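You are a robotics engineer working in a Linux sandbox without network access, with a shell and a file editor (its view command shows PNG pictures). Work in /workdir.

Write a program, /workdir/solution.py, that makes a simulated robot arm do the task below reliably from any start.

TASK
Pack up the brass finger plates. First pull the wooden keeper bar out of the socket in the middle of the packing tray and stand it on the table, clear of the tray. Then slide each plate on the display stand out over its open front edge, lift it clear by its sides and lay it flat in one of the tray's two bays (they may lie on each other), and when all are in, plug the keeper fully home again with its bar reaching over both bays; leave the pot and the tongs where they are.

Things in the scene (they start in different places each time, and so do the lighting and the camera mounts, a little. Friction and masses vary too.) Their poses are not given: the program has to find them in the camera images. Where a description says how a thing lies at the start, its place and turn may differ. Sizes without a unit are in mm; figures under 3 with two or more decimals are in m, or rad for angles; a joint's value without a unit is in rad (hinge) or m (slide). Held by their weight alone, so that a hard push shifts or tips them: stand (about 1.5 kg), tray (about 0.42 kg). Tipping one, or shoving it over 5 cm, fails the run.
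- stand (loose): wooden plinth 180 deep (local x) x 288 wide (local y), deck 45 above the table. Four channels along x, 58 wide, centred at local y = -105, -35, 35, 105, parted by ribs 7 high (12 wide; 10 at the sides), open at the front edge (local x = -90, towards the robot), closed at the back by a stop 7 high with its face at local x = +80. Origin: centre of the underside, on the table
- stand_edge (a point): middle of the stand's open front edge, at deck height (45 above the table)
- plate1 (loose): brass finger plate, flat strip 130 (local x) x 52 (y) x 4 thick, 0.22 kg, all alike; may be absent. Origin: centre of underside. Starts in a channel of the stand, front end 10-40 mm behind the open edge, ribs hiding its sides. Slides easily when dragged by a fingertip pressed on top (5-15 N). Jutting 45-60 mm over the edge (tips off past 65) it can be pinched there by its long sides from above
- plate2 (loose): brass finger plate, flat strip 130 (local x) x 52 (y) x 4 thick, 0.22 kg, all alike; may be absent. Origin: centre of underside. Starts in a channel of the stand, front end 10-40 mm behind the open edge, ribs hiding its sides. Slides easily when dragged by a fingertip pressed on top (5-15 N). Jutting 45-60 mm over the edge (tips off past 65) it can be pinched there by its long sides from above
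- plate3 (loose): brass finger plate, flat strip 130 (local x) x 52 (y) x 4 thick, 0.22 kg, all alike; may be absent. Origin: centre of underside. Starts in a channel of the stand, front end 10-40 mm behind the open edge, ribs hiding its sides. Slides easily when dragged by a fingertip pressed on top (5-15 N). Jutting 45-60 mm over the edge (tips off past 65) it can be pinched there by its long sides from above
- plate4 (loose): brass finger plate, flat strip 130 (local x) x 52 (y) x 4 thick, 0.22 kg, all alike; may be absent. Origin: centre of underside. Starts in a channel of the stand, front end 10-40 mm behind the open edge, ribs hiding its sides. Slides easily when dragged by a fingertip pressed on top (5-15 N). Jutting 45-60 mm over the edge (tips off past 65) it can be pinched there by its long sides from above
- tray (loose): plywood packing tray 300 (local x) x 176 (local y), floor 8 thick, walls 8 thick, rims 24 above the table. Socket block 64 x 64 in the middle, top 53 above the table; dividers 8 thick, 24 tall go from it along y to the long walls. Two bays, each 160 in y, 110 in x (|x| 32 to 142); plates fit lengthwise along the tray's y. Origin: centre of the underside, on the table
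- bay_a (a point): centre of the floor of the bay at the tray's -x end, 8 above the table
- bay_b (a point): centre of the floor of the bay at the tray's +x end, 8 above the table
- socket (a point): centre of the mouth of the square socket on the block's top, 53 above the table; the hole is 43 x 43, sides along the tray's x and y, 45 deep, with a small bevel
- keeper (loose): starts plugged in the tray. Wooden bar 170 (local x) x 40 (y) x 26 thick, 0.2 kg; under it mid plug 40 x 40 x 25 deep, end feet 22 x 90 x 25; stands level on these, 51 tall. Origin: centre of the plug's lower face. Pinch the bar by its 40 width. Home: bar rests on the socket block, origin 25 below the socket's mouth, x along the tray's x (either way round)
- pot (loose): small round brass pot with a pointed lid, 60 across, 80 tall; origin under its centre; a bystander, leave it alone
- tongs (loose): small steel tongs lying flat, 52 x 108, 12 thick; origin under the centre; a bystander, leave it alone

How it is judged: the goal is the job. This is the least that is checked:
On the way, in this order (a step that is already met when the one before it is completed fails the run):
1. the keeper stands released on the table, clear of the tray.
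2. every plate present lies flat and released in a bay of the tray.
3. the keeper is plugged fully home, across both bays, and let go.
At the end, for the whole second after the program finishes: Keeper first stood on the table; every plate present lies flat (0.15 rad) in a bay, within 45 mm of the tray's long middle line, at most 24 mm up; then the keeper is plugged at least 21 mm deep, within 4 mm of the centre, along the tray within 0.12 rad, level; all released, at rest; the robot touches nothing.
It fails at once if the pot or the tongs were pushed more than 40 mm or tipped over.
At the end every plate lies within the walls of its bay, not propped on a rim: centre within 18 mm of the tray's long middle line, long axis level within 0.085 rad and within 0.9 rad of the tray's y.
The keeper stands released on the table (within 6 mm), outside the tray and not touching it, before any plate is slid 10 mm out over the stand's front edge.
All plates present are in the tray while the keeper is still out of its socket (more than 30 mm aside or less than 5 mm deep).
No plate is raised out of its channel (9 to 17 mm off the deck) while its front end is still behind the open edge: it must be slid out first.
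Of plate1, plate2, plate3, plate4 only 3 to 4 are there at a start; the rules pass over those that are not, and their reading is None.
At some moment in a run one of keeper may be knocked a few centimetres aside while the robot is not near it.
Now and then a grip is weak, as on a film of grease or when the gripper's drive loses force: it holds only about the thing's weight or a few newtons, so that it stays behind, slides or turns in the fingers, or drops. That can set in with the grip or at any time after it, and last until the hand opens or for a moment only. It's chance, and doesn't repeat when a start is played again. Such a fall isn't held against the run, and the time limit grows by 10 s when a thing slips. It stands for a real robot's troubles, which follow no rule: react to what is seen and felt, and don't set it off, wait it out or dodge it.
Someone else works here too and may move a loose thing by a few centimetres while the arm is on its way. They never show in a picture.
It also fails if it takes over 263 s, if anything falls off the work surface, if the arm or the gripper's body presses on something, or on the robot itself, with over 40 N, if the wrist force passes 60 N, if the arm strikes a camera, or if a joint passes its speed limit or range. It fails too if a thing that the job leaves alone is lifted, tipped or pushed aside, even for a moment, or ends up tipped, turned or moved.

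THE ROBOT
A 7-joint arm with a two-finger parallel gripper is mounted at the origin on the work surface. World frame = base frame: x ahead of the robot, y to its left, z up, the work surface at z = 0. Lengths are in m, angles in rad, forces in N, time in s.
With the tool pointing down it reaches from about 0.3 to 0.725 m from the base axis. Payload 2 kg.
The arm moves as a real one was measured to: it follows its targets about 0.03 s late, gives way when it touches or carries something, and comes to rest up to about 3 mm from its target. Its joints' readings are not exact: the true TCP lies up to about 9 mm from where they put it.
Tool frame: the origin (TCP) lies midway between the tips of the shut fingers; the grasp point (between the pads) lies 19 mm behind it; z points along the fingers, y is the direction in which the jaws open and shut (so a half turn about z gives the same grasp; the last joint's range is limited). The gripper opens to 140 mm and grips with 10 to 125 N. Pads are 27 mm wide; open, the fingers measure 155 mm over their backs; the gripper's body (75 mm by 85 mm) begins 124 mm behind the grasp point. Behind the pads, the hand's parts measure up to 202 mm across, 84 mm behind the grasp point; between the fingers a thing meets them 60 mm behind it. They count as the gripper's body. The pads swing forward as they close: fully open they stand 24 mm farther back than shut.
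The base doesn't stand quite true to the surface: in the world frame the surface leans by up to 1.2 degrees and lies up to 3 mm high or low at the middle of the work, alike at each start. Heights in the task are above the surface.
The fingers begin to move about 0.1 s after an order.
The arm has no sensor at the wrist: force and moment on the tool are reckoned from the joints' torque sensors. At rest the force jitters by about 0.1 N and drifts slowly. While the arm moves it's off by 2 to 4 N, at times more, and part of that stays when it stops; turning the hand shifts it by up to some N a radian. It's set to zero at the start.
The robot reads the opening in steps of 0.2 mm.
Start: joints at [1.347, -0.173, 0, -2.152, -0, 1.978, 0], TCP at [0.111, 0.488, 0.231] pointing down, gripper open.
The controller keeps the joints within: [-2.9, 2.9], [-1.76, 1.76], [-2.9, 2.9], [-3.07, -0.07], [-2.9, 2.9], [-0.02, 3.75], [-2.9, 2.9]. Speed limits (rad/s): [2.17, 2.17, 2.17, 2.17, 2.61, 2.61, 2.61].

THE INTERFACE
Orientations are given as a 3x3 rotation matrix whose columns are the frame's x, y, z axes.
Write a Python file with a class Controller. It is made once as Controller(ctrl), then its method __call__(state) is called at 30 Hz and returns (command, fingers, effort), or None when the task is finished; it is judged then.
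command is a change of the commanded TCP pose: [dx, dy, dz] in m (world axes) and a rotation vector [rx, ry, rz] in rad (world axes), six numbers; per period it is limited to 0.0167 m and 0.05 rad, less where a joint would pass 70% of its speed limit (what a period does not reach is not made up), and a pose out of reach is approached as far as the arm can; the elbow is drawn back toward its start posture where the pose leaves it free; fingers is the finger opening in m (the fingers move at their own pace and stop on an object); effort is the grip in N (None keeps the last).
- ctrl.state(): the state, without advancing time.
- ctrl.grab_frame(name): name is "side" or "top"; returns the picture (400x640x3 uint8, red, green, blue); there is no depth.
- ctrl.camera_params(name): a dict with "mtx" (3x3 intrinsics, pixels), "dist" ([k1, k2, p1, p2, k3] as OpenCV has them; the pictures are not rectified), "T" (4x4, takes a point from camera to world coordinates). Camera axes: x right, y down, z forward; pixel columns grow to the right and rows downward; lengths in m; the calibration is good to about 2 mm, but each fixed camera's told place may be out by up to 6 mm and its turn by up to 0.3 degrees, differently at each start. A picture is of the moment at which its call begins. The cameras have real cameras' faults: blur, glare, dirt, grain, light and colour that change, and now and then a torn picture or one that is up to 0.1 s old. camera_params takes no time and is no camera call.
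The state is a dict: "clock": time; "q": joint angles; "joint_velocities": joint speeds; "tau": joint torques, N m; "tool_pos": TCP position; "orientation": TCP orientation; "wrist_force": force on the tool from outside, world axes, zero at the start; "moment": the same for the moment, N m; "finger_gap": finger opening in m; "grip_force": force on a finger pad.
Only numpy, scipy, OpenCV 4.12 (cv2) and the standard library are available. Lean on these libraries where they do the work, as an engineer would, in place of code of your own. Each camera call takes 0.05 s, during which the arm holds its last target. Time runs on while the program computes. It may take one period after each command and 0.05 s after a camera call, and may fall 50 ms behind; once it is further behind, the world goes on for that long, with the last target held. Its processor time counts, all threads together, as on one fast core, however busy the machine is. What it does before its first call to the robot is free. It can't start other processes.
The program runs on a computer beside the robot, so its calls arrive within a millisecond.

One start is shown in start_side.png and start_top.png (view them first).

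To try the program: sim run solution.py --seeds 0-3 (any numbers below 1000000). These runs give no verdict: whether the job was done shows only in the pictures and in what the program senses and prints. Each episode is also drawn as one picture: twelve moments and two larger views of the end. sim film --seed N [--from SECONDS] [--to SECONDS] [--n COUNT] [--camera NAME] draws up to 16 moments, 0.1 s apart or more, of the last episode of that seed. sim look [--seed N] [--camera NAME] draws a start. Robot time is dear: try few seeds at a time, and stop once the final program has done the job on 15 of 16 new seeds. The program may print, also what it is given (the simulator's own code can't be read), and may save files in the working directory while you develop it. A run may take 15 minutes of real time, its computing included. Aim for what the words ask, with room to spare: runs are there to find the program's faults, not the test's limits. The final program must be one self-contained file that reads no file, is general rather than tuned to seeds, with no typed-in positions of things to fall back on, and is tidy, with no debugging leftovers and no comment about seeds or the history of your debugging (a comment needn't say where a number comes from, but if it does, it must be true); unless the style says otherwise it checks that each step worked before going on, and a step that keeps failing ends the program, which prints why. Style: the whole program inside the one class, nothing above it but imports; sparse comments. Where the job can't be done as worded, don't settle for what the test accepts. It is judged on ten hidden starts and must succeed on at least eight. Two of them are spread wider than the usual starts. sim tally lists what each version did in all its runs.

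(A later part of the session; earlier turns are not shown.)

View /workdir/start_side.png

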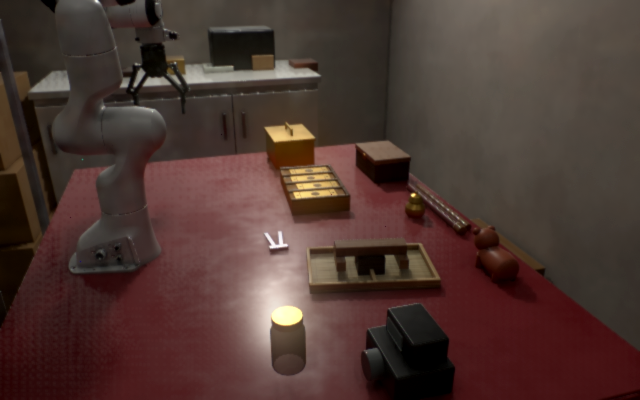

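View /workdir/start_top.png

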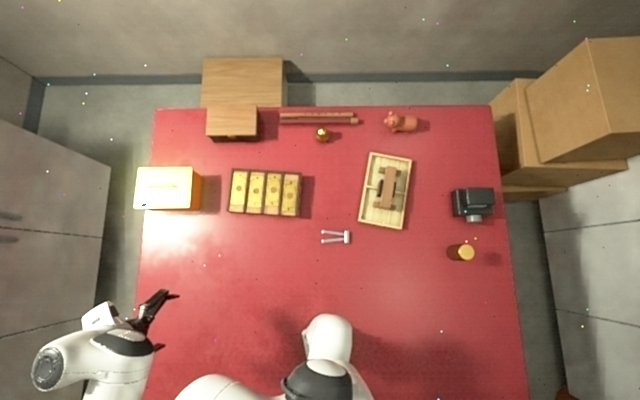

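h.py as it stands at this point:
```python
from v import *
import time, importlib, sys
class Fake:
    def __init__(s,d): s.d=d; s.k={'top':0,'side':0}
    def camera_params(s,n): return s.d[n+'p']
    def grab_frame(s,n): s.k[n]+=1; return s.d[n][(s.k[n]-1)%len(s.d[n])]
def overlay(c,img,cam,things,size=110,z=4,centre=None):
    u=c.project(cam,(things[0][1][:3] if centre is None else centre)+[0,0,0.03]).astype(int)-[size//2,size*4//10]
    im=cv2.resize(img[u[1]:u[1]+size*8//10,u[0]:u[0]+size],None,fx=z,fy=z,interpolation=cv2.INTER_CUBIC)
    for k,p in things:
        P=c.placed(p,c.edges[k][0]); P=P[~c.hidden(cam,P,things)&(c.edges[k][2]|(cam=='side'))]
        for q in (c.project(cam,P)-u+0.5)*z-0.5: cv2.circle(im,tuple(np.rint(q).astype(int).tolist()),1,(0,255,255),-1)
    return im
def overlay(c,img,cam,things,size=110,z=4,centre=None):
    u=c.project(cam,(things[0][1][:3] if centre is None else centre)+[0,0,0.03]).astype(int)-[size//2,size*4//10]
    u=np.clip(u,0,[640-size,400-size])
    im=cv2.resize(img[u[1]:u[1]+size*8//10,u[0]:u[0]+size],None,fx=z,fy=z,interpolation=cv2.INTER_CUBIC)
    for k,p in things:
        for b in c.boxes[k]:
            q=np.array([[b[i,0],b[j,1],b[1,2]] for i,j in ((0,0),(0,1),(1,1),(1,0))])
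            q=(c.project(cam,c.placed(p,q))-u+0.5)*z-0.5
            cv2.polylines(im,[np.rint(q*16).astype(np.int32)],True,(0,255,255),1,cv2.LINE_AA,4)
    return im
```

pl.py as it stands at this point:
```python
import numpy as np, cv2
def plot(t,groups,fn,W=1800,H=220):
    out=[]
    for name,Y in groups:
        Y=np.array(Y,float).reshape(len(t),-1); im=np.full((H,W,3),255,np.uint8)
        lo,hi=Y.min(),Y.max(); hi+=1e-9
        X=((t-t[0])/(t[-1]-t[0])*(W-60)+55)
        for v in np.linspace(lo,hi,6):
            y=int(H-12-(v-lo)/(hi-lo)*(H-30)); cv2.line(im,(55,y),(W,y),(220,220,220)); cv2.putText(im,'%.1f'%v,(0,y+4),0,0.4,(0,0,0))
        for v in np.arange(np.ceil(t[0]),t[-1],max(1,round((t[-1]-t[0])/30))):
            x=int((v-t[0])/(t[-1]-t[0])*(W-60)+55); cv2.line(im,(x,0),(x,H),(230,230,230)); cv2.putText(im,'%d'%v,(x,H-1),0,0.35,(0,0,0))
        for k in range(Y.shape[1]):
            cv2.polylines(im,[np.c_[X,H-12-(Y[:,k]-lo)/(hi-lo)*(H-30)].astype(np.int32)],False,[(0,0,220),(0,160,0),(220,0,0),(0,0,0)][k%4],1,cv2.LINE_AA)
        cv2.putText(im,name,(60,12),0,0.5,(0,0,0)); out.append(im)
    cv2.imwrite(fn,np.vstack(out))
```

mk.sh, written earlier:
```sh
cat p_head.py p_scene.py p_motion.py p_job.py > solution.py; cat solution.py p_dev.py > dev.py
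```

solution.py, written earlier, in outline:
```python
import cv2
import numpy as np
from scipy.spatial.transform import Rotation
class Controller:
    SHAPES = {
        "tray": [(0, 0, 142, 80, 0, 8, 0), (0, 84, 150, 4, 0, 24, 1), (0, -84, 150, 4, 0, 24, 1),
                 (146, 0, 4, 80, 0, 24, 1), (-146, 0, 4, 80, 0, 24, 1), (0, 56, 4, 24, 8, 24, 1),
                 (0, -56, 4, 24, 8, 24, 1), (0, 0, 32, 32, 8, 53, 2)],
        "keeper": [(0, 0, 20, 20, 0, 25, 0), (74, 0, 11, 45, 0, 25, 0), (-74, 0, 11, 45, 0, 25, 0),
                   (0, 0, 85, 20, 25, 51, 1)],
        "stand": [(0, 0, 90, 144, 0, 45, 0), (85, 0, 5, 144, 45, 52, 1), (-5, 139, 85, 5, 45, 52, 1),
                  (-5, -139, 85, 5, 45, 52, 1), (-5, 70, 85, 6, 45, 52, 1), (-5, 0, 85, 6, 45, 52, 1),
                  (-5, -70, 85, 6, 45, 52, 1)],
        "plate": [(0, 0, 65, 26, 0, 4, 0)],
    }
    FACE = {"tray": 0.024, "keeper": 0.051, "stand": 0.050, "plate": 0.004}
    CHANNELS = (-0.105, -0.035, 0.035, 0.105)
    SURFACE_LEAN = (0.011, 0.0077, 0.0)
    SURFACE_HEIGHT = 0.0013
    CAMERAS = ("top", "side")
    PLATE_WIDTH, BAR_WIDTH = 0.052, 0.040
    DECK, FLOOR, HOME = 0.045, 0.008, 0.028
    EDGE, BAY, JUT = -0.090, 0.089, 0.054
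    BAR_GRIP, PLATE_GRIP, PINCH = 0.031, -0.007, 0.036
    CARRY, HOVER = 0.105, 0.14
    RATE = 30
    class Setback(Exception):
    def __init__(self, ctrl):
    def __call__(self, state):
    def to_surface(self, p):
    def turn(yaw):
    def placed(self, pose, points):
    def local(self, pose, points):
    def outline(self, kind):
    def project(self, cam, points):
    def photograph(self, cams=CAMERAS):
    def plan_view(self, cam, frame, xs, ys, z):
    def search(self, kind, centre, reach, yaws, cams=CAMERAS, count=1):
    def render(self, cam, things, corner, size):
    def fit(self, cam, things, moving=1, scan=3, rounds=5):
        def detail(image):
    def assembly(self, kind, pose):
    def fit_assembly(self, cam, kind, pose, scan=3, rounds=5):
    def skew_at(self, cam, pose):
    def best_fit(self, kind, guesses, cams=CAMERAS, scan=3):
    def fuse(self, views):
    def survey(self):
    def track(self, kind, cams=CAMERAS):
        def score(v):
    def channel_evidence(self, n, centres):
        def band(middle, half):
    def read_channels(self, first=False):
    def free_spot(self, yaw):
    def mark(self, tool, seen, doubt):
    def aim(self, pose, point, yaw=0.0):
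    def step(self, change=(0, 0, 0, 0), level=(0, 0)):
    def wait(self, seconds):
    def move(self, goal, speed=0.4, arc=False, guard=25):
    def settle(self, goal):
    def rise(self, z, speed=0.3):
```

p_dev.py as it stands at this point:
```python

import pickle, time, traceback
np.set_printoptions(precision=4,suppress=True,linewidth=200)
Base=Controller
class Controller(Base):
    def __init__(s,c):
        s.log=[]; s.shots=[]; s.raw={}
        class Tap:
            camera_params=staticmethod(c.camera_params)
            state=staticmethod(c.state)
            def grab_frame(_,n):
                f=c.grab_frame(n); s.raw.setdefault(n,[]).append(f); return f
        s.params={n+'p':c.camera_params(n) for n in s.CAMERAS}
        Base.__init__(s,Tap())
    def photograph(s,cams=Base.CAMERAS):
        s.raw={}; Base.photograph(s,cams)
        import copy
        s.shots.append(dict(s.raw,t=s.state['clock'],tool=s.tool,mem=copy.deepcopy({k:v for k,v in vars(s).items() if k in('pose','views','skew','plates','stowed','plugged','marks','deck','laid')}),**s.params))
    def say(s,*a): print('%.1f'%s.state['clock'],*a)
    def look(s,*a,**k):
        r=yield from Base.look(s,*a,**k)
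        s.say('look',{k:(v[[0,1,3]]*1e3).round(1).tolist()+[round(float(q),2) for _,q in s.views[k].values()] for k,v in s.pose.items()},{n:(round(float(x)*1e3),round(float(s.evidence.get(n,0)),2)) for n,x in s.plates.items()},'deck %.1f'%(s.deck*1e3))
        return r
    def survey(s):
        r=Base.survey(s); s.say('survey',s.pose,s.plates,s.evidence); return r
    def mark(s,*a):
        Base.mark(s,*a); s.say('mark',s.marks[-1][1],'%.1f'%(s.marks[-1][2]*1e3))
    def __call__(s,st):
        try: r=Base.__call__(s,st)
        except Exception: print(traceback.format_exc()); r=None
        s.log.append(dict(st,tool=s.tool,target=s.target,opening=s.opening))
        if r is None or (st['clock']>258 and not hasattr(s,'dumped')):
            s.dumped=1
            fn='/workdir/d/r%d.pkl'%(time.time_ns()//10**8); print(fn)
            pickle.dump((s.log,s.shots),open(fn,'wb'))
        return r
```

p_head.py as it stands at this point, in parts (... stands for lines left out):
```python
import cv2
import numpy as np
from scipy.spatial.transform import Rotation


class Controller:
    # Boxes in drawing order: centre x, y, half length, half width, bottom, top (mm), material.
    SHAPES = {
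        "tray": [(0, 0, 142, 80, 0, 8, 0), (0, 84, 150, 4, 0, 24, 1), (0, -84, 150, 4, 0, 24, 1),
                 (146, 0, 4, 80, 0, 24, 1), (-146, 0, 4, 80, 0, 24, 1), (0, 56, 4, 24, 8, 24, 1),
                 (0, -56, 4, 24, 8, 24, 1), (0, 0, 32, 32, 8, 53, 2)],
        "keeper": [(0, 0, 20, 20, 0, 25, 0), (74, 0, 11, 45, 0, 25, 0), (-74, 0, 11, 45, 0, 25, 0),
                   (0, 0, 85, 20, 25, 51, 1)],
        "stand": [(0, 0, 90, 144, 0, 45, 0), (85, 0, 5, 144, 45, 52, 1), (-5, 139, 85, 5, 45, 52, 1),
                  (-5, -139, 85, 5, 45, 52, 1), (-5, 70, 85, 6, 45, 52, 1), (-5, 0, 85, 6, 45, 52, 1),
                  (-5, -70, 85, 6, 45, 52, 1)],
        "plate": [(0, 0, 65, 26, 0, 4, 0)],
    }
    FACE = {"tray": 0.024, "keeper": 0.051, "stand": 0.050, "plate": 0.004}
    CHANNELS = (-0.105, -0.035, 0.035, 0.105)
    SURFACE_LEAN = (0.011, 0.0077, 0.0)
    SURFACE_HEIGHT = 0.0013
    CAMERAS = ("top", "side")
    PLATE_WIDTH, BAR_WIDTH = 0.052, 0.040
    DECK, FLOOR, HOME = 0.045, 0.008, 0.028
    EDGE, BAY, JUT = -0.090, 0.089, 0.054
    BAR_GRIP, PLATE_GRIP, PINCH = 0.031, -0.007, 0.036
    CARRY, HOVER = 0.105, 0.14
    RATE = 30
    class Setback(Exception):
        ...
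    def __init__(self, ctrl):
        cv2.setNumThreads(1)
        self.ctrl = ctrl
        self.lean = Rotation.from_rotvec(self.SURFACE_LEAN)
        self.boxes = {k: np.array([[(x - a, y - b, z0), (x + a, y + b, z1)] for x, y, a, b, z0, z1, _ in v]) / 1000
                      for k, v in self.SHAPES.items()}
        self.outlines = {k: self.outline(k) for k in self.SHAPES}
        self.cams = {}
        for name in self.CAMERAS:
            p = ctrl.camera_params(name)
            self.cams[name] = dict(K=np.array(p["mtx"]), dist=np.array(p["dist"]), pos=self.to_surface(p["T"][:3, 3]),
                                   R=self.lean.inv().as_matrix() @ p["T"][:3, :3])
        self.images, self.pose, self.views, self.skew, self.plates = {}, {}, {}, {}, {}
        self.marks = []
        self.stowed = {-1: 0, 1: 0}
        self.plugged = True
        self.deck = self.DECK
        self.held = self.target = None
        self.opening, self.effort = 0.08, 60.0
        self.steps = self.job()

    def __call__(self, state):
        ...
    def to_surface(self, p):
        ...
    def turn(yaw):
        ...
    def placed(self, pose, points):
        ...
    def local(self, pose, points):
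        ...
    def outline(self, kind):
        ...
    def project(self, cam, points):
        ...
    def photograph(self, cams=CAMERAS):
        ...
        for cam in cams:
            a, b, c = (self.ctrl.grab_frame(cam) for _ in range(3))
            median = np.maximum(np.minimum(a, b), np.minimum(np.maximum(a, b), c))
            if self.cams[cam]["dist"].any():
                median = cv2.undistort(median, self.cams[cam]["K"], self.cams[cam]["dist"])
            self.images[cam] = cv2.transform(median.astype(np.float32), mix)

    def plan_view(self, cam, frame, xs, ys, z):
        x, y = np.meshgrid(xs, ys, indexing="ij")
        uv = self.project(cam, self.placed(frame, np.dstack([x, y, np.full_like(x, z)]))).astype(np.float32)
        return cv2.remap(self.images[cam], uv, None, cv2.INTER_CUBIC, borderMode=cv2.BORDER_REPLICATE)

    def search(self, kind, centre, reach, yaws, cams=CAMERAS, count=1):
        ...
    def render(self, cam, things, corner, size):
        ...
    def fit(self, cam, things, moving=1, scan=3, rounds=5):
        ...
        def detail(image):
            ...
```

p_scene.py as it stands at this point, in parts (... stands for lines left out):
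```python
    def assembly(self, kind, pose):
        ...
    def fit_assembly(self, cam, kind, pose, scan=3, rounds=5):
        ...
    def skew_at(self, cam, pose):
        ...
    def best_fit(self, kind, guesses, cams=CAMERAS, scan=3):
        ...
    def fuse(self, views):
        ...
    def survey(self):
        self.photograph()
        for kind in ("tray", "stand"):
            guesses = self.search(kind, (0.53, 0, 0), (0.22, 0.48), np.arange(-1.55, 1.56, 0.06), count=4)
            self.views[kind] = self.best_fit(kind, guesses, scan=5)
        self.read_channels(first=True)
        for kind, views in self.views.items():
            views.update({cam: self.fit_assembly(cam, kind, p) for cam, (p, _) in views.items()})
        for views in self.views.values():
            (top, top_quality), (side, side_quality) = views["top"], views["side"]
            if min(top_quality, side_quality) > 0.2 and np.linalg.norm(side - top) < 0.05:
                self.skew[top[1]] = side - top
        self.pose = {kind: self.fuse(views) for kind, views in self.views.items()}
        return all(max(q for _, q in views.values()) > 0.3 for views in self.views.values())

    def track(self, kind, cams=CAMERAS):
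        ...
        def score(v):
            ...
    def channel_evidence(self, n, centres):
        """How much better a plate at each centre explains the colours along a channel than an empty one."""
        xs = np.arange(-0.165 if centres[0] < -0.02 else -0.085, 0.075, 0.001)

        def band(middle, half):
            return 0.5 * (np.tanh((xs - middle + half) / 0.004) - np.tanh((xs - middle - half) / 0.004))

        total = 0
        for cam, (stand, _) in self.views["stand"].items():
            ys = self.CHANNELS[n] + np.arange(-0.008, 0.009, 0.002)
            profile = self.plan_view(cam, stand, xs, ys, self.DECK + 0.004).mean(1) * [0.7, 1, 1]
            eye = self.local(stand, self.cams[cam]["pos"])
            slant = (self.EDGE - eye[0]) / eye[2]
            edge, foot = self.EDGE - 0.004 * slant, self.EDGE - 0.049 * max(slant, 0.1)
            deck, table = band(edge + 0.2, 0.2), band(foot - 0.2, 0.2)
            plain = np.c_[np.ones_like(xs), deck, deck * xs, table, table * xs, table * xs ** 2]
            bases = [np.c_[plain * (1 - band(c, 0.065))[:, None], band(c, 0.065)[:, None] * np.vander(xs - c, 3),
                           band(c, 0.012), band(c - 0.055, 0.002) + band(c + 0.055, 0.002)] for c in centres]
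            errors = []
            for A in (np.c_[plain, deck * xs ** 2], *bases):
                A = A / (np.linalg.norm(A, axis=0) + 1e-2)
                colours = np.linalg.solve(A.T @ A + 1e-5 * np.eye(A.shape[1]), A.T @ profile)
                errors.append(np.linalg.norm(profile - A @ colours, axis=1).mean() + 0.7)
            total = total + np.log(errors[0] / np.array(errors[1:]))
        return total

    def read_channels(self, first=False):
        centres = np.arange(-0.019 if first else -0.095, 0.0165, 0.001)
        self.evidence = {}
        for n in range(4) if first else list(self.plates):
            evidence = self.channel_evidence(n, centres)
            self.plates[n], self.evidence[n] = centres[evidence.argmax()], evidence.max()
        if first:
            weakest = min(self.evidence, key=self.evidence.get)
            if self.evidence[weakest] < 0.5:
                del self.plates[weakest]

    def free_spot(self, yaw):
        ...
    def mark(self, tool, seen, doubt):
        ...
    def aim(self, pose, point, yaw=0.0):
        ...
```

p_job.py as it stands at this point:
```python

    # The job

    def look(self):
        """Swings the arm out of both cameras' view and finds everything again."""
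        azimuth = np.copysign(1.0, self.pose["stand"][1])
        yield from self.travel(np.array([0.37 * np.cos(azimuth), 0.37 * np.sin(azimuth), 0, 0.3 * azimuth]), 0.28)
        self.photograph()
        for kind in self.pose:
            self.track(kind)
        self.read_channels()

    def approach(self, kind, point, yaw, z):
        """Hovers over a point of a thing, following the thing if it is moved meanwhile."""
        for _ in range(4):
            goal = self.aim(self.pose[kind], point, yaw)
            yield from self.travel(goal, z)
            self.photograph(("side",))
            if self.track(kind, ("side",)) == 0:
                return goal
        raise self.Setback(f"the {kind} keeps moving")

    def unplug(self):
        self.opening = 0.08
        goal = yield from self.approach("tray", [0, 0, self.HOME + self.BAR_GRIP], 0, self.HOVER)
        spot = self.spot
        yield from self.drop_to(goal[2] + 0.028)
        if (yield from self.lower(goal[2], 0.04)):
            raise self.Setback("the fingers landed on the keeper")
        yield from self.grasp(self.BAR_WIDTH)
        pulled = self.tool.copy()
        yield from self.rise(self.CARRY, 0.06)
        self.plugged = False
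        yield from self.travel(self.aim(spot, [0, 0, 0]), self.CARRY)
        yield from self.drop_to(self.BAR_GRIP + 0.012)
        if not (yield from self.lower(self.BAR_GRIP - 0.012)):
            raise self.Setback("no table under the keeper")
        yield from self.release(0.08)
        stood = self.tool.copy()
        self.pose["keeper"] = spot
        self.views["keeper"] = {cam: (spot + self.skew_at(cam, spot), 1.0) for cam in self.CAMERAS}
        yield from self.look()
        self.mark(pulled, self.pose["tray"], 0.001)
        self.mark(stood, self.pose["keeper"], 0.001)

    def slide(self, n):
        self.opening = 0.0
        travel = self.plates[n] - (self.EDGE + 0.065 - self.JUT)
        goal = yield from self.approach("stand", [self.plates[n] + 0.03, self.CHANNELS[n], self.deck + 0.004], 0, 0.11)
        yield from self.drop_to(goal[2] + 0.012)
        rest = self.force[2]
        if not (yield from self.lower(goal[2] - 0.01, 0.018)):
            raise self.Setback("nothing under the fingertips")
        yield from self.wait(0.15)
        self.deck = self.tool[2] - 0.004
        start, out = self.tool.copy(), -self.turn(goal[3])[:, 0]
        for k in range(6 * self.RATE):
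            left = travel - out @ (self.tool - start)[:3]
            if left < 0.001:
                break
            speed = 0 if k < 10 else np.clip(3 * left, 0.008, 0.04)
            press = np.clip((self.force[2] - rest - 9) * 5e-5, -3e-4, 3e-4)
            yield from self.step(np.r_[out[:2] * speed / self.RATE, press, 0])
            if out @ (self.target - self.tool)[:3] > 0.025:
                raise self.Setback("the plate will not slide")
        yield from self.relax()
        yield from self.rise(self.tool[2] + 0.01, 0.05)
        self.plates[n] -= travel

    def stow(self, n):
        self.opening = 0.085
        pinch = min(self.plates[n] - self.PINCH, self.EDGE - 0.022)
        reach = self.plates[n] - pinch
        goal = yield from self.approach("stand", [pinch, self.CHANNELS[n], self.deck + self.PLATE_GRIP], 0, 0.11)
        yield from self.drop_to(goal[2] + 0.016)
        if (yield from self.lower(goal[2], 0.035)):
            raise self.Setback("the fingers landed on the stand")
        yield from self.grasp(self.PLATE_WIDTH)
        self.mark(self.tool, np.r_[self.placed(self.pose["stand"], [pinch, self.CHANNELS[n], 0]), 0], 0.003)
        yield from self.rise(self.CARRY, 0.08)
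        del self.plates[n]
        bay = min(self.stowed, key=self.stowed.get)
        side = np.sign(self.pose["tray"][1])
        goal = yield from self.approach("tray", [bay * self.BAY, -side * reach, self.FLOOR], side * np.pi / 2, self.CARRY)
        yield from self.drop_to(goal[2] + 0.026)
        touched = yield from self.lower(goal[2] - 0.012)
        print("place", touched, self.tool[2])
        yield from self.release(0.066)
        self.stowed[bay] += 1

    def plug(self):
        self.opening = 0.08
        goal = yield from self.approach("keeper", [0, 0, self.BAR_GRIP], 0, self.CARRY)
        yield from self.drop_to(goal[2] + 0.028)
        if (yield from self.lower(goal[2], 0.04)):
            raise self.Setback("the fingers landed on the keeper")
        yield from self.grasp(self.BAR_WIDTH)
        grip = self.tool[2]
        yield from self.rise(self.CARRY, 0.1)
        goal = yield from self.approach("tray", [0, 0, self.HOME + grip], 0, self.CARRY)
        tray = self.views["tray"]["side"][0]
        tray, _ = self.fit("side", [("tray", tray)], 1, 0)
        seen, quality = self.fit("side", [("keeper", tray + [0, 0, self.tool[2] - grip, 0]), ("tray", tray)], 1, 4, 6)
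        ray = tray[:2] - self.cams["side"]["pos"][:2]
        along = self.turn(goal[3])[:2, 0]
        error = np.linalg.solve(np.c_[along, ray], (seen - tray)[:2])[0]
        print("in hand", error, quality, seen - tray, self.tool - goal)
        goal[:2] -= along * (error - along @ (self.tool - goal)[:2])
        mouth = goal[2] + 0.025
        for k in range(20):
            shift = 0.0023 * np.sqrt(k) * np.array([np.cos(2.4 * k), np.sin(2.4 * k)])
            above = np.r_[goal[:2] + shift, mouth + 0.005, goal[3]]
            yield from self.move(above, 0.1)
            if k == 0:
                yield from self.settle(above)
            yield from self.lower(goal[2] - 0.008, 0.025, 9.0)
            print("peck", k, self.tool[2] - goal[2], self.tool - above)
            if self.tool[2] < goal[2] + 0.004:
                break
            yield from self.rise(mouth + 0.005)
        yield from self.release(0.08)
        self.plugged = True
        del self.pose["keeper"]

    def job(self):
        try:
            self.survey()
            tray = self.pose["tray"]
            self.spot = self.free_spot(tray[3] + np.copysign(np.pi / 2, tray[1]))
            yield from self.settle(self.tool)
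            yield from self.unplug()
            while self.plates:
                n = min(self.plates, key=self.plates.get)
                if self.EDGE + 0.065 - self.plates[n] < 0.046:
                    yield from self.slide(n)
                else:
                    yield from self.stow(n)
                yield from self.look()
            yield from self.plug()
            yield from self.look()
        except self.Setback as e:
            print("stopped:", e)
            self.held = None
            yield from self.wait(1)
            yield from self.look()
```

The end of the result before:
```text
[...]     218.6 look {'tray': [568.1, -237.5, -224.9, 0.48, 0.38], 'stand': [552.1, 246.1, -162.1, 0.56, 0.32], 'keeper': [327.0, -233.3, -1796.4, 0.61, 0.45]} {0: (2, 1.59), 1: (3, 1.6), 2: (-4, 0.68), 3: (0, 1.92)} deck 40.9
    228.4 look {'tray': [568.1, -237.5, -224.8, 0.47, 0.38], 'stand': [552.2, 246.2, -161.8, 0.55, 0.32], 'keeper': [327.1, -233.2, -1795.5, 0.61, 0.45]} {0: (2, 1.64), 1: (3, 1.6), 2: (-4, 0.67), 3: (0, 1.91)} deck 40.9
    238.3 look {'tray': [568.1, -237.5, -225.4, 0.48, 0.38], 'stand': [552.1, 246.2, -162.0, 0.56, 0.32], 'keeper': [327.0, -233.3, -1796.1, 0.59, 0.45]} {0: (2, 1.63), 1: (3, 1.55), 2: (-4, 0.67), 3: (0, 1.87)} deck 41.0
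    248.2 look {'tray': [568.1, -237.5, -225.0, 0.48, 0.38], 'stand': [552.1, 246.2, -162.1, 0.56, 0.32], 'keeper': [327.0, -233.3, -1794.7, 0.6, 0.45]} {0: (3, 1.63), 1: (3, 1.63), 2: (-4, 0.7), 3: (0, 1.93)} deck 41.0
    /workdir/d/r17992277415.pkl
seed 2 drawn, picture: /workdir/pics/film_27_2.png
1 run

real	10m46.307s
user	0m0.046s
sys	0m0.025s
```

```bash
cd /workdir; ls -la d/r*; rm d/r*; export OMP_NUM_THREADS=1 OPENBLAS_NUM_THREADS=1; cat > e4.py <<'E'
from h import *; from solution import Controller
from multiprocessing import Pool
np.set_printoptions(precision=2,suppress=True,linewidth=200)
D=load()
def f(i):
    d=D[i]; c=Controller(Fake(d)); c.survey()
    E=np.array([c.channel_evidence(n,np.arange(-0.019,0.0165,0.001)) for n in range(4)])
    o=[]
    for cam in c.CAMERAS:
        F=np.array(d[cam],np.float32); m=np.median(F,0)
        o.append(np.array([np.abs(cv2.blur(x/x.mean()*m.mean()-m,(3,3))).mean((1,2)).max() for x in F]).round())
    return i,E.max(1),E.max(1)-np.median(E,1),o
for r in Pool(4).map(f,range(24)): print(*r)
E
python3 e4.py
```

View /workdir/pics/film_27_2.png

```text
-rw-r--r-- 1 agent agent 67108864 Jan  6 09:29 d/r17992277415.pkl
0 [1.04 1.8  1.76 1.51] [0.62 0.89 0.71 1.07] [array([ 3.,  2., 11., 14.,  1.,  1.], dtype=float32), array([2., 5., 3., 3., 5., 2.], dtype=float32)]
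1 [2.12 2.08 2.06 2.29] [1.51 1.36 1.55 1.78] [array([1., 1., 4., 1., 5., 1.], dtype=float32), array([1., 1., 1., 1., 1., 2.], dtype=float32)]
2 [2.06 1.97 0.94 2.48] [1.55 1.5  0.47 1.91] [array([4., 8., 4., 5., 7., 4.], dtype=float32), array([1., 0., 0., 1., 0., 1.], dtype=float32)]
3 [2.1  1.99 2.49 2.36] [1.59 1.51 1.83 1.83] [array([ 1.,  2.,  1.,  1., 10.,  1.], dtype=float32), array([0., 0., 0., 0., 0., 0.], dtype=float32)]
4 [2.46 2.44 2.36 2.58] [1.9  1.72 1.91 2.19] [array([ 4.,  7.,  6.,  8.,  7., 10.], dtype=float32), array([3., 3., 3., 3., 3., 3.], dtype=float32)]
5 [1.37 0.67 1.95 2.08] [1.02 0.03 1.54 1.58] [array([0., 6., 0., 0., 4., 2.], dtype=float32), array([2., 2., 2., 1., 1., 1.], dtype=float32)]
6 [1.52 1.39 0.49 1.68] [1.11 0.87 0.1  1.16] [array([ 9., 10.,  6.,  7., 10.,  5.], dtype=float32), array([ 5., 12.,  6.,  6.,  9.,  6.], dtype=float32)]
7 [1.92 2.28 1.88 1.98] [1.36 1.78 1.11 1.45] [array([ 0.,  4.,  1.,  1., 12.,  0.], dtype=float32), array([2., 4., 4., 3., 6., 3.], dtype=float32)]
8 [1.46 1.6  1.8  0.74] [0.73 1.17 1.3  0.1 ] [array([4., 8., 7., 5., 9., 6.], dtype=float32), array([1., 0., 0., 1., 0., 0.], dtype=float32)]
9 [1.98 1.94 0.92 1.5 ] [1.54 1.36 0.44 0.89] [array([ 9.,  5.,  9.,  6., 12.,  5.], dtype=float32), array([1., 2., 1., 1., 2., 1.], dtype=float32)]
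10 [2.68 2.73 2.63 2.89] [2.19 2.23 2.12 2.32] [array([ 1.,  5.,  2., 11.,  1.,  5.], dtype=float32), array([ 5., 13.,  7.,  6., 11.,  6.], dtype=float32)]
11 [1.56 1.34 1.34 1.14] [1.03 0.99 0.74 0.68] [array([17., 42., 22., 24., 38., 16.], dtype=float32), array([15., 34., 20., 21., 37., 18.], dtype=float32)]
12 [2.03 2.32 1.93 1.63] [1.42 1.82 1.35 0.9 ] [array([1., 1., 1., 2., 5., 1.], dtype=float32), array([ 7., 16.,  9., 10., 15.,  7.], dtype=float32)]
13 [2.17 2.53 2.46 2.53] [1.73 2.04 1.92 1.84] [array([3., 3., 3., 3., 3., 3.], dtype=float32), array([0., 0., 0., 0., 0., 0.], dtype=float32)]
14 [2.11 2.16 1.91 0.62] [1.66 1.54 1.41 0.15] [array([14., 24., 23., 13., 31., 16.], dtype=float32), array([3., 2., 2., 1., 3., 3.], dtype=float32)]
15 [2.11 2.35 2.5  2.36] [1.47 1.83 1.96 1.77] [array([6., 2., 1., 1., 1., 1.], dtype=float32), array([2., 3., 3., 2., 4., 2.], dtype=float32)]
16 [2.05 0.69 2.37 2.14] [1.43 0.3  1.84 1.59] [array([6., 4., 3., 4., 6., 4.], dtype=float32), array([1., 1., 1., 1., 1., 1.], dtype=float32)]
17 [1.95 1.36 1.72 0.55] [1.36 0.88 1.35 0.13] [array([ 3.,  7.,  7.,  3., 10.,  5.], dtype=float32), array([2., 4., 2., 2., 3., 3.], dtype=float32)]
18 [2.04 1.58 1.75 1.8 ] [1.51 1.04 1.2  0.97] [array([28.,  7.,  9.,  8., 20.,  9.], dtype=float32), array([3., 1., 4., 1., 1., 1.], dtype=float32)]
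19 [2.33 2.45 2.45 2.41] [1.82 1.96 1.94 1.81] [array([4., 0., 0., 1., 1., 1.], dtype=float32), array([1., 0., 0., 0., 0., 1.], dtype=float32)]
20 [0.52 2.36 2.61 2.68] [0.18 1.89 2.09 2.16] [array([20., 46., 28., 27., 50., 20.], dtype=float32), array([0., 0., 0., 0., 0., 1.], dtype=float32)]
21 [1.86 0.72 2.25 1.65] [1.24 0.17 1.61 1.33] [array([1., 2., 7., 1., 2., 1.], dtype=float32), array([3., 2., 3., 4., 3., 2.], dtype=float32)]
22 [1.92 2.   1.86 2.15] [1.47 1.46 1.43 1.64] [array([20., 34., 19., 21., 34., 24.], dtype=float32), array([1., 2., 1., 2., 2., 1.], dtype=float32)]
23 [1.6  2.08 0.53 1.88] [1.16 1.41 0.09 1.28] [array([3., 0., 2., 1., 9., 0.], dtype=float32), array([2., 4., 2., 3., 3., 2.], dtype=float32)]
```

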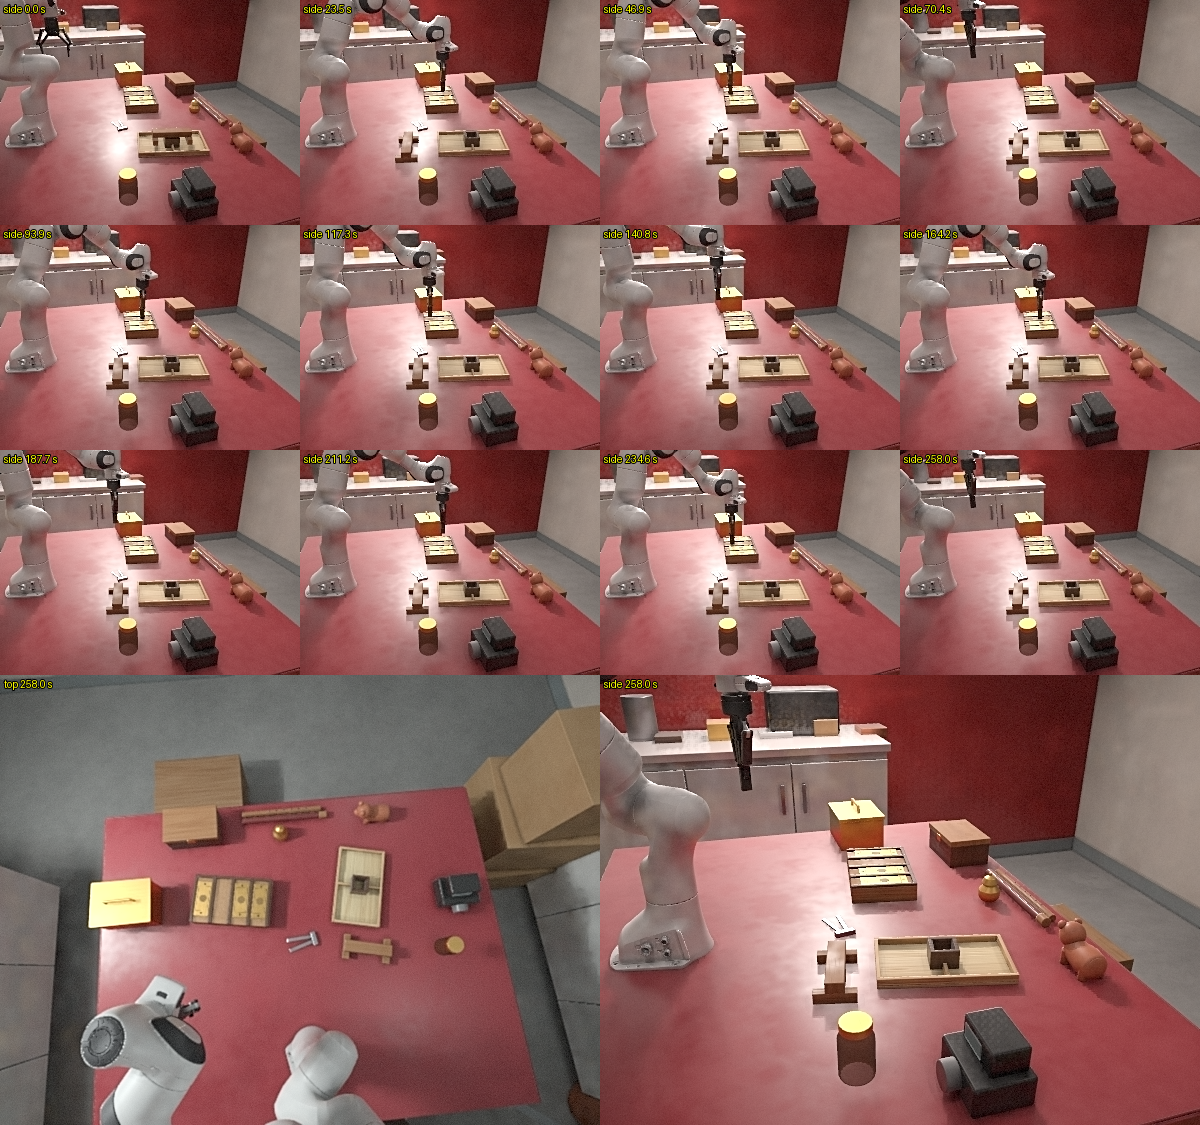

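```bash
cd /workdir; export OMP_NUM_THREADS=1 OPENBLAS_NUM_THREADS=1; cat > e5.py <<'E'
from h import *; from solution import Controller
from multiprocessing import Pool
from pl import plot
np.set_printoptions(precision=2,suppress=True,linewidth=200)
D=load()
def f(i):
    d=D[i]; c=Controller(Fake(d)); c.survey(); o=[]
    if i==0:
        xs=np.arange(-0.1,0.09,0.001)
        plot(xs*1e3,[(cam+str(n),c.plan_view(cam,c.views['stand'][cam][0],xs,c.CHANNELS[n]+np.arange(-0.008,0.009,0.002),0.049).mean(1)) for cam in c.CAMERAS for n in (0,1,2)],'o0.png',1000,180)
    mix = np.float32([[0.3, 0.5, 0.2], [0.8, -0.8, 0], [0, 0.8, -0.8]])
    for cam in c.CAMERAS:
        r=[]
        for fr in d[cam]:
            c.images[cam]=cv2.transform(fr.astype(np.float32),mix)
            for k in ('tray','stand'):
                p0,q0=c.views[k][cam]; p,q=c.fit_assembly(cam,k,p0,3,4); r.append([np.abs(p-p0)[:2].max()*1e3,q/q0])
        r=np.array(r); o+=[r[:,0].max(),r[:,1].min()]
    return i,np.array(o)
for r in Pool(4).map(f,range(24)): print(*r)
cv2.imwrite('o1.png',np.vstack([np.hstack([D[i]['top'][k] for k in (0,1,4)]) for i in (11,20)])[...,::-1])
E
python3 e5.py
```

View /workdir/o0.png

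View /workdir/o1.png

```text
0 [0.54 0.97 0.04 1.  ]
1 [0.31 0.97 0.03 1.  ]
2 [0.23 0.98 0.2  0.99]
3 [0.33 1.   0.08 1.  ]
4 [0.1  0.98 0.14 0.95]
5 [0.18 0.94 0.17 0.99]
6 [0.35 0.98 0.07 0.99]
7 [0.25 0.96 0.06 1.  ]
8 [0.17 0.99 0.08 0.99]
9 [0.37 0.96 0.05 1.  ]
10 [0.36 0.96 0.08 1.  ]
11 [2.32 0.63 1.34 0.93]
12 [0.08 1.   0.15 0.99]
13 [0.22 0.98 0.31 1.  ]
14 [0.52 0.98 0.06 0.99]
15 [0.09 0.98 0.16 1.  ]
16 [0.17 0.97 0.13 1.  ]
17 [0.28 0.99 0.16 0.92]
18 [1.01 0.77 0.13 1.  ]
19 [0.09 0.97 0.07 1.  ]
20 [0.65 0.97 0.06 1.  ]
21 [0.29 0.96 0.21 0.9 ]
22 [0.58 0.98 0.02 1.  ]
23 [0.38 0.95 0.23 0.99]
```

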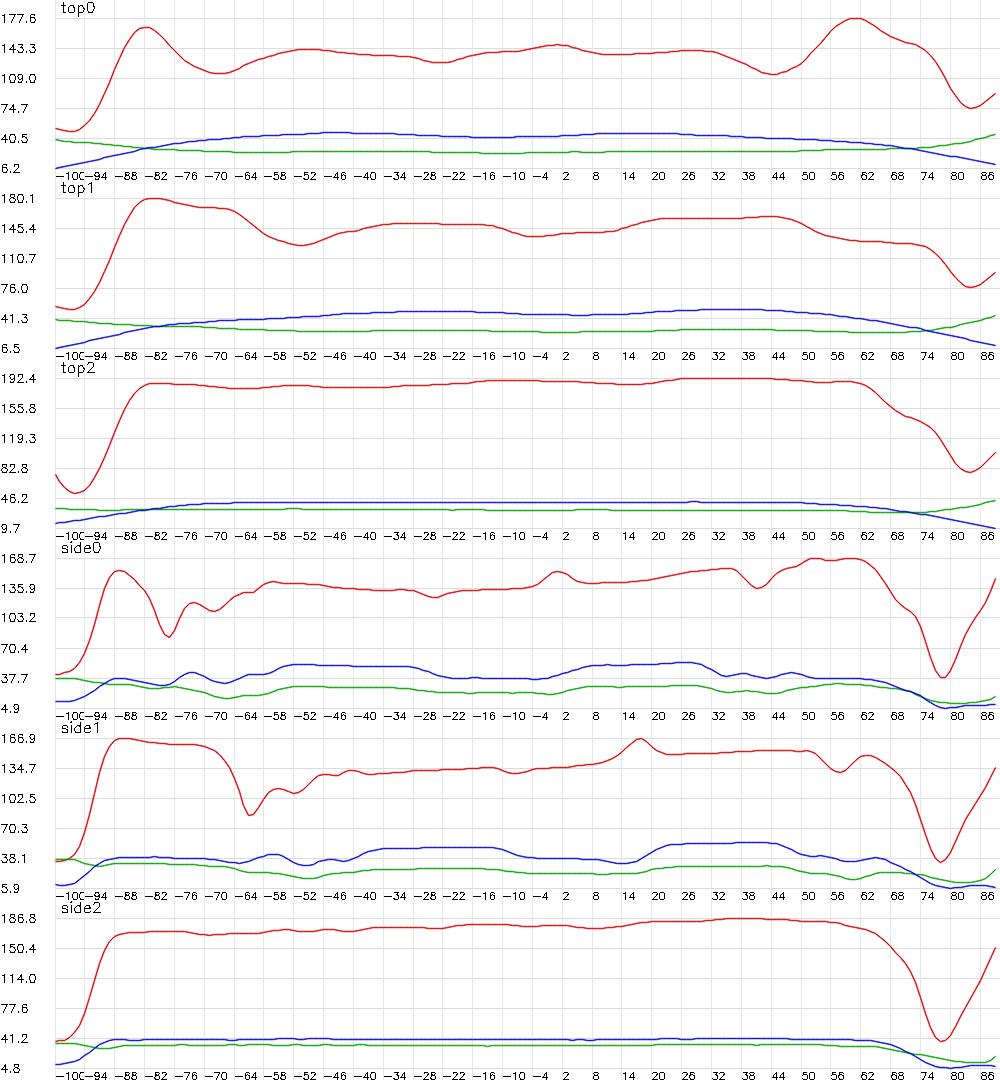

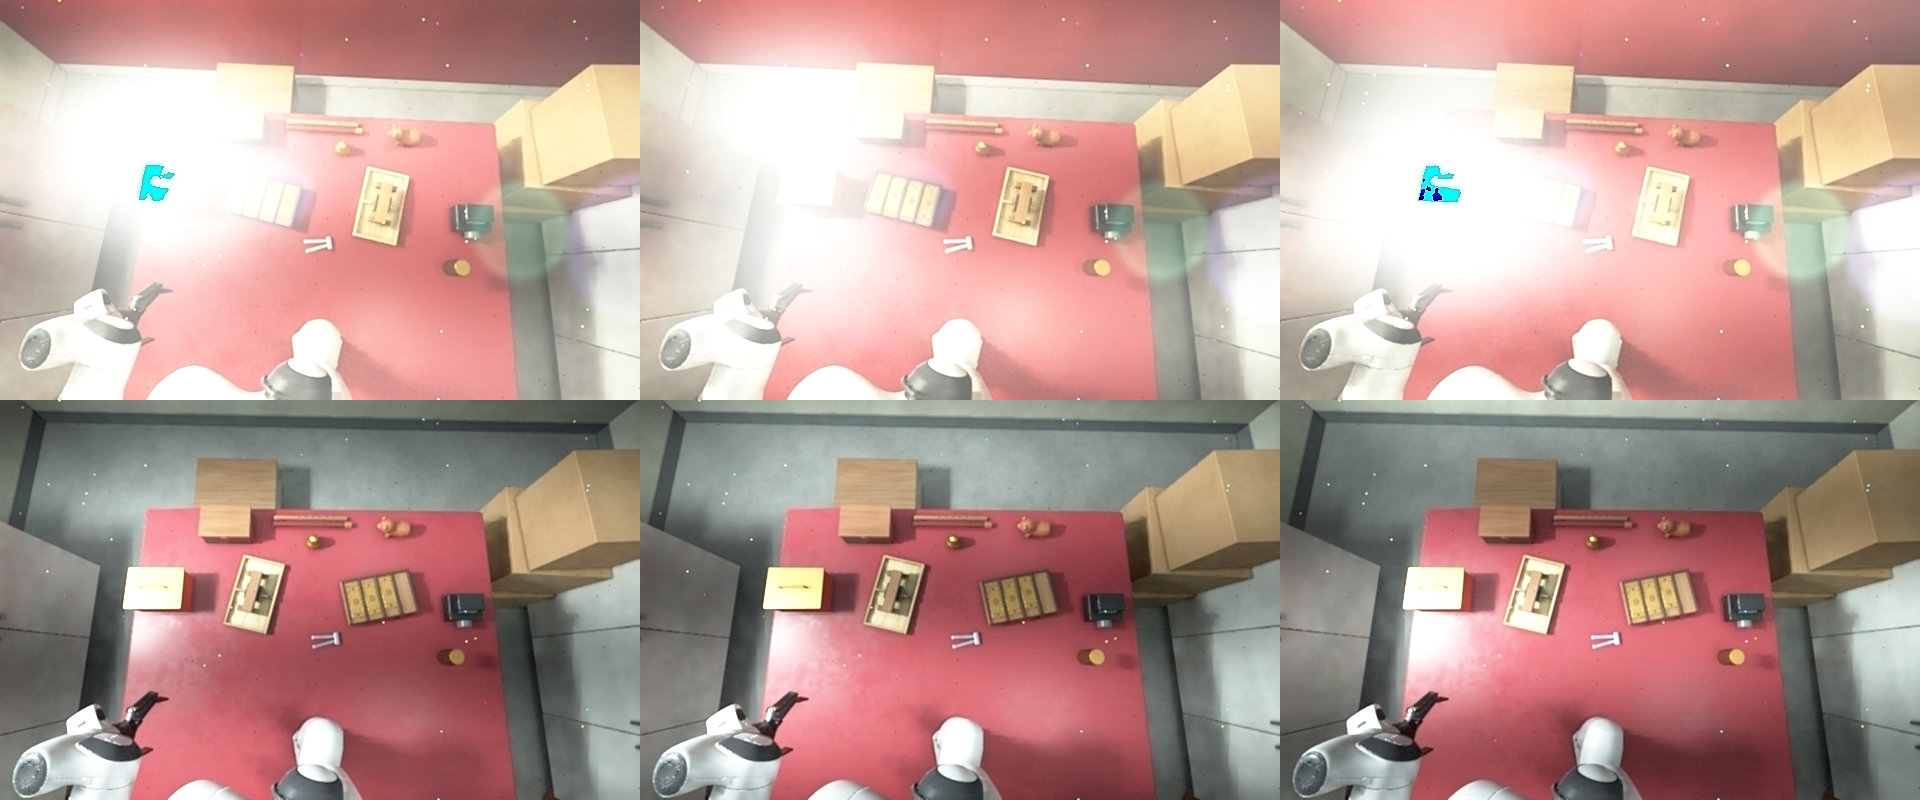

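```bash
cd /workdir; python3 - <<'E'
s=open('p_head.py').read()
a=s.index("    def photograph"); b=s.index("    def plan_view")
s=s[:a]+'''    def photograph(self, frames, cams=CAMERAS):
        """Keeps the mean of some frames, as brightness, redness and yellowness."""
        mix = np.float32([[0.3, 0.5, 0.2], [0.8, -0.8, 0], [0, 0.8, -0.8]])
        for cam in cams:
            image = np.mean([self.ctrl.grab_frame(cam) for _ in range(frames)], axis=0, dtype=np.float32)
            if self.cams[cam]["dist"].any():
                image = cv2.undistort(image, self.cams[cam]["K"], self.cams[cam]["dist"])
            self.images[cam] = cv2.transform(image, mix)

'''+s[b:]
s=s.replace("(0, -56, 4, 24, 8, 24, 1), (0, 0, 32, 32, 8, 53, 2)],","""(0, -56, 4, 24, 8, 24, 1), (0, 0, 22, 22, 8, 25, 3), (0, 27, 32, 5, 8, 53, 2), (0, -27, 32, 5, 8, 53, 2),
                 (27, 0, 5, 22, 8, 53, 2), (-27, 0, 5, 22, 8, 53, 2)],""").replace("# Boxes in drawing order:","# Boxes:")
s=s.replace("self.deck = self.DECK\n","self.deck, self.deck_felt = self.DECK, False\n")
open('p_head.py','w').write(s)
s=open('p_scene.py').read()
s=s.replace("xs = np.arange(-0.165 if centres[0] < -0.02 else -0.085, 0.075, 0.001)","xs = np.arange(-0.165 if centres[0] < -0.02 else -0.083, 0.058, 0.001)")
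s=s.replace("""        if first:
            weakest = min(self.evidence, key=self.evidence.get)
            if self.evidence[weakest] < 0.5:
                del self.plates[weakest]
""","").replace("self.photograph()","self.photograph(3)")
open('p_scene.py','w').write(s)
s=open('p_job.py').read()
s=s.replace("self.photograph()","self.photograph(2)").replace('self.photograph(("side",))','self.photograph(1, ("side",))')
s=s.replace("""        self.deck = self.tool[2] - 0.004
""","""        print("touch", self.tool[2])
        if self.deck_felt and self.tool[2] < self.deck + 0.002:
            del self.plates[n]
            return
        self.deck, self.deck_felt = self.tool[2] - 0.004, True
""")
s=s.replace("""            while self.plates:
                n = min(self.plates, key=self.plates.get)
""","""            order = sorted(self.plates, key=self.evidence.get)
            for _ in range(10):
                if not self.plates:
                    break
                n = max(self.plates, key=order.index)
""")
open('p_job.py','w').write(s)
s=open('p_dev.py').read()
s=s.replace("def photograph(s,cams=Base.CAMERAS):","def photograph(s,n,cams=Base.CAMERAS):").replace("Base.photograph(s,cams)","Base.photograph(s,n,cams); s.raw={k:[np.mean(v,0,dtype=np.float32).round().astype(np.uint8)] for k,v in s.raw.items()}")
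s=s.replace("s.say('survey',s.pose,s.plates,s.evidence)","s.say('survey',s.pose,{n:(round(float(x)*1e3),round(float(s.evidence.get(n,0)),2)) for n,x in s.plates.items()})")
open('p_dev.py','w').write(s)
E
sh mk.sh; export OMP_NUM_THREADS=1 OPENBLAS_NUM_THREADS=1; python3 e4.py | cut -d']' -f1,2; time sim run dev.py --seeds 0-2
```

```text
0 [1.2  1.72 0.63 1.76] [0.71 0.93 0.15 1.03
1 [2.06 2.34 2.05 2.49] [1.32 1.53 1.37 1.74
2 [2.53 2.42 0.86 2.75] [1.65 1.57 0.38 2.01
3 [2.27 2.16 2.64 2.37] [1.56 1.46 1.85 1.58
4 [2.73 2.82 2.8  3.19] [1.87 2.03 2.33 2.79
5 [1.88 0.45 2.18 2.01] [1.55 0.14 1.38 1.25
6 [1.83 1.87 0.51 1.73] [1.21 1.4  0.16 1.1 
7 [2.18 2.44 2.13 2.09] [1.43 1.76 1.31 1.38
8 [1.76 1.93 2.09 0.32] [1.01 1.29 1.37 0.06
9 [1.8  1.96 0.84 1.25] [0.98 0.78 0.41 0.63
10 [2.77 2.83 2.67 2.92] [2.06 2.13 2.04 2.23
11 [1.85 1.41 1.51 1.1 ] [0.86 0.66 0.57 0.52
12 [2.13 2.23 2.12 1.9 ] [1.48 1.55 1.53 1.17
13 [2.53 2.6  2.38 2.62] [2.02 1.89 1.63 1.88
14 [2.08 2.24 1.88 0.42] [1.19 1.3  1.1  0.06
15 [2.38 2.44 2.61 2.4 ] [1.7  1.75 1.91 1.63
16 [2.32 0.49 2.34 2.15] [1.64 0.07 1.56 1.35
17 [1.98 1.81 1.95 0.43] [1.26 1.22 1.3  0.12
18 [1.96 1.85 1.86 1.87] [1.07 1.31 1.03 0.86
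19 [2.55 2.64 2.5  2.3 ] [1.99 1.97 1.77 1.53
20 [0.36 2.52 2.67 2.67] [0.1  1.94 1.97 1.92
21 [2.04 0.58 2.56 2.33] [1.36 0.12 1.7  1.92
22 [1.98 2.08 2.   2.17] [1.38 1.5  1.44 1.53
23 [1.88 2.18 0.52 2.08] [1.38 1.46 0.13 1.29
seed 0: ran (40.26 s, 3.57 s of it while the program computed)
  peaks (forces smoothed over 0.04 s; joint_speed as a share of its limit): {'wrist_N': 11.86, 'joint_speed': 0.44}
  printed:
    0.0 survey {'tray': array([ 0.5725, -0.2402,  0.    ,  0.1852]), 'stand': array([ 0.5772,  0.2451,  0.    , -0.1706])} {0: (-11, 2.05), 1: (5, 2.36), 2: (-8, 2.06), 3: (3, 2.48)}
    19.7 look {'tray': [572.5, -236.9, 186.6, 0.49, 0.49], 'stand': [577.1, 244.9, -170.6, 0.54, 0.49], 'keeper': [296.2, -292.8, -1388.3, 0.56, 0.3]} {0: (-11, 1.89), 1: (5, 2.0), 2: (-8, 1.77), 3: (3, 1.82)} deck 45.0
    19.7 mark [-0.1838  0.983 ] -5.7
    19.7 mark [0.9835 0.1812] -9.2
    touch 0.048721812098789966
    30.4 look {'tray': [572.5, -237.1, 186.8, 0.5, 0.49], 'stand': [577.4, 244.8, -172.7, 0.53, 0.5], 'keeper': [296.2, -292.4, -1387.8, 0.56, 0.29]} {0: (-11, 1.71), 1: (-78, 2.05), 2: (-9, 1.74), 3: (2, 1.82)} deck 44.7
    stopped: the fingers shut to 48 mm, not 52
    38.4 look {'tray': [572.5, -237.1, 186.7, 0.5, 0.49], 'stand': [577.5, 244.7, -171.8, 0.49, 0.48], 'keeper': [296.1, -292.4, -1386.5, 0.56, 0.3]} {0: (-11, 1.89), 1: (-15, 0.62), 2: (-9, 1.73), 3: (2, 1.82)} deck 44.7
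    /workdir/d/r17992280835.pkl
seed 1: ran (39.9 s, 4.95 s of it while the program computed)
  peaks (forces smoothed over 0.04 s; joint_speed as a share of its limit): {'wrist_N': 11.39, 'joint_speed': 0.47}; upsets: ['keeper knocked at 37.3 s']
  printed:
    0.0 survey {'tray': array([ 0.5509,  0.2774,  0.    , -0.0452]), 'stand': array([ 0.5414, -0.2452,  0.    ,  0.1809])} {0: (-11, 1.21), 1: (4, 1.71), 2: (-7, 0.64), 3: (-7, 1.74)}
    19.8 look {'tray': [551.5, 289.4, -47.0, 0.53, 0.49], 'stand': [541.5, -245.1, 180.6, 0.67, 0.6], 'keeper': [229.3, 304.9, 1529.1, 0.62, 0.21]} {0: (-12, 0.86), 1: (3, 1.3), 2: (-10, 0.26), 3: (-7, 1.12)} deck 45.0
    19.8 mark [0.047  0.9989] -15.0
    19.8 mark [-0.9991  0.0422] -5.4
    touch 0.04895574502916647
    29.9 look {'tray': [551.6, 289.4, -47.2, 0.53, 0.49], 'stand': [541.7, -245.1, 183.0, 0.65, 0.59], 'keeper': [229.2, 304.8, 1529.7, 0.62, 0.3]} {0: (-12, 0.93), 1: (-75, 1.81), 2: (14, 0.25), 3: (-7, 1.12)} deck 45.0
    stopped: the fingers shut to 48 mm, not 52
    37.9 look {'tray': [551.5, 289.4, -46.5, 0.53, 0.48], 'stand': [541.2, -245.1, 180.2, 0.61, 0.54], 'keeper': [195.7, 271.0, 1526.3, 0.59, 0.33]} {0: (-11, 0.88), 1: (-20, 0.31), 2: (-10, 0.24), 3: (-7, 1.07)} deck 45.0
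    /workdir/d/r17992280808.pkl
seed 2: ran (40.59 s, 4.11 s of it while the program computed)
  peaks (forces smoothed over 0.04 s; joint_speed as a share of its limit): {'wrist_N': 9.95, 'joint_speed': 0.52}
  printed:
    0.0 survey {'tray': array([ 0.5661, -0.2433,  0.    , -0.2269]), 'stand': array([ 0.5523,  0.2462,  0.    , -0.1624])} {0: (3, 2.55), 1: (3, 2.42), 2: (-1, 0.87), 3: (0, 2.8)}
    21.1 look {'tray': [568.0, -238.1, -225.9, 0.48, 0.43], 'stand': [552.4, 246.1, -162.7, 0.63, 0.33], 'keeper': [286.0, -209.9, -1796.5, 0.6, 0.48]} {0: (3, 1.89), 1: (4, 1.9), 2: (-2, 0.85), 3: (0, 2.0)} deck 45.0
    21.1 mark [0.2265 0.974 ] -8.5
    21.1 mark [ 0.9737 -0.2279] -8.6
    touch 0.04902851712411252
    30.9 look {'tray': [568.1, -237.8, -226.1, 0.48, 0.43], 'stand': [552.2, 248.8, -165.9, 0.58, 0.33], 'keeper': [286.0, -209.9, -1794.1, 0.6, 0.47]} {0: (4, 1.92), 1: (4, 1.75), 2: (-3, 0.81), 3: (-79, 2.3)} deck 45.0
    stopped: the fingers shut to 48 mm, not 52
    38.8 look {'tray': [568.1, -237.8, -225.8, 0.48, 0.43], 'stand': [551.7, 245.5, -159.7, 0.54, 0.33], 'keeper': [286.0, -209.9, -1794.3, 0.59, 0.47]} {0: (3, 2.0), 1: (4, 1.89), 2: (-2, 0.9), 3: (-14, 0.54)} deck 45.0
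    /workdir/d/r17992280725.pkl
seed 0 drawn, picture: /workdir/pics/film_30_0.png
seed 1 drawn, picture: /workdir/pics/film_30_1.png
seed 2 drawn, picture: /workdir/pics/film_30_2.png
3 run

real	1m46.382s
user	0m0.056s
sys	0m0.014s
```

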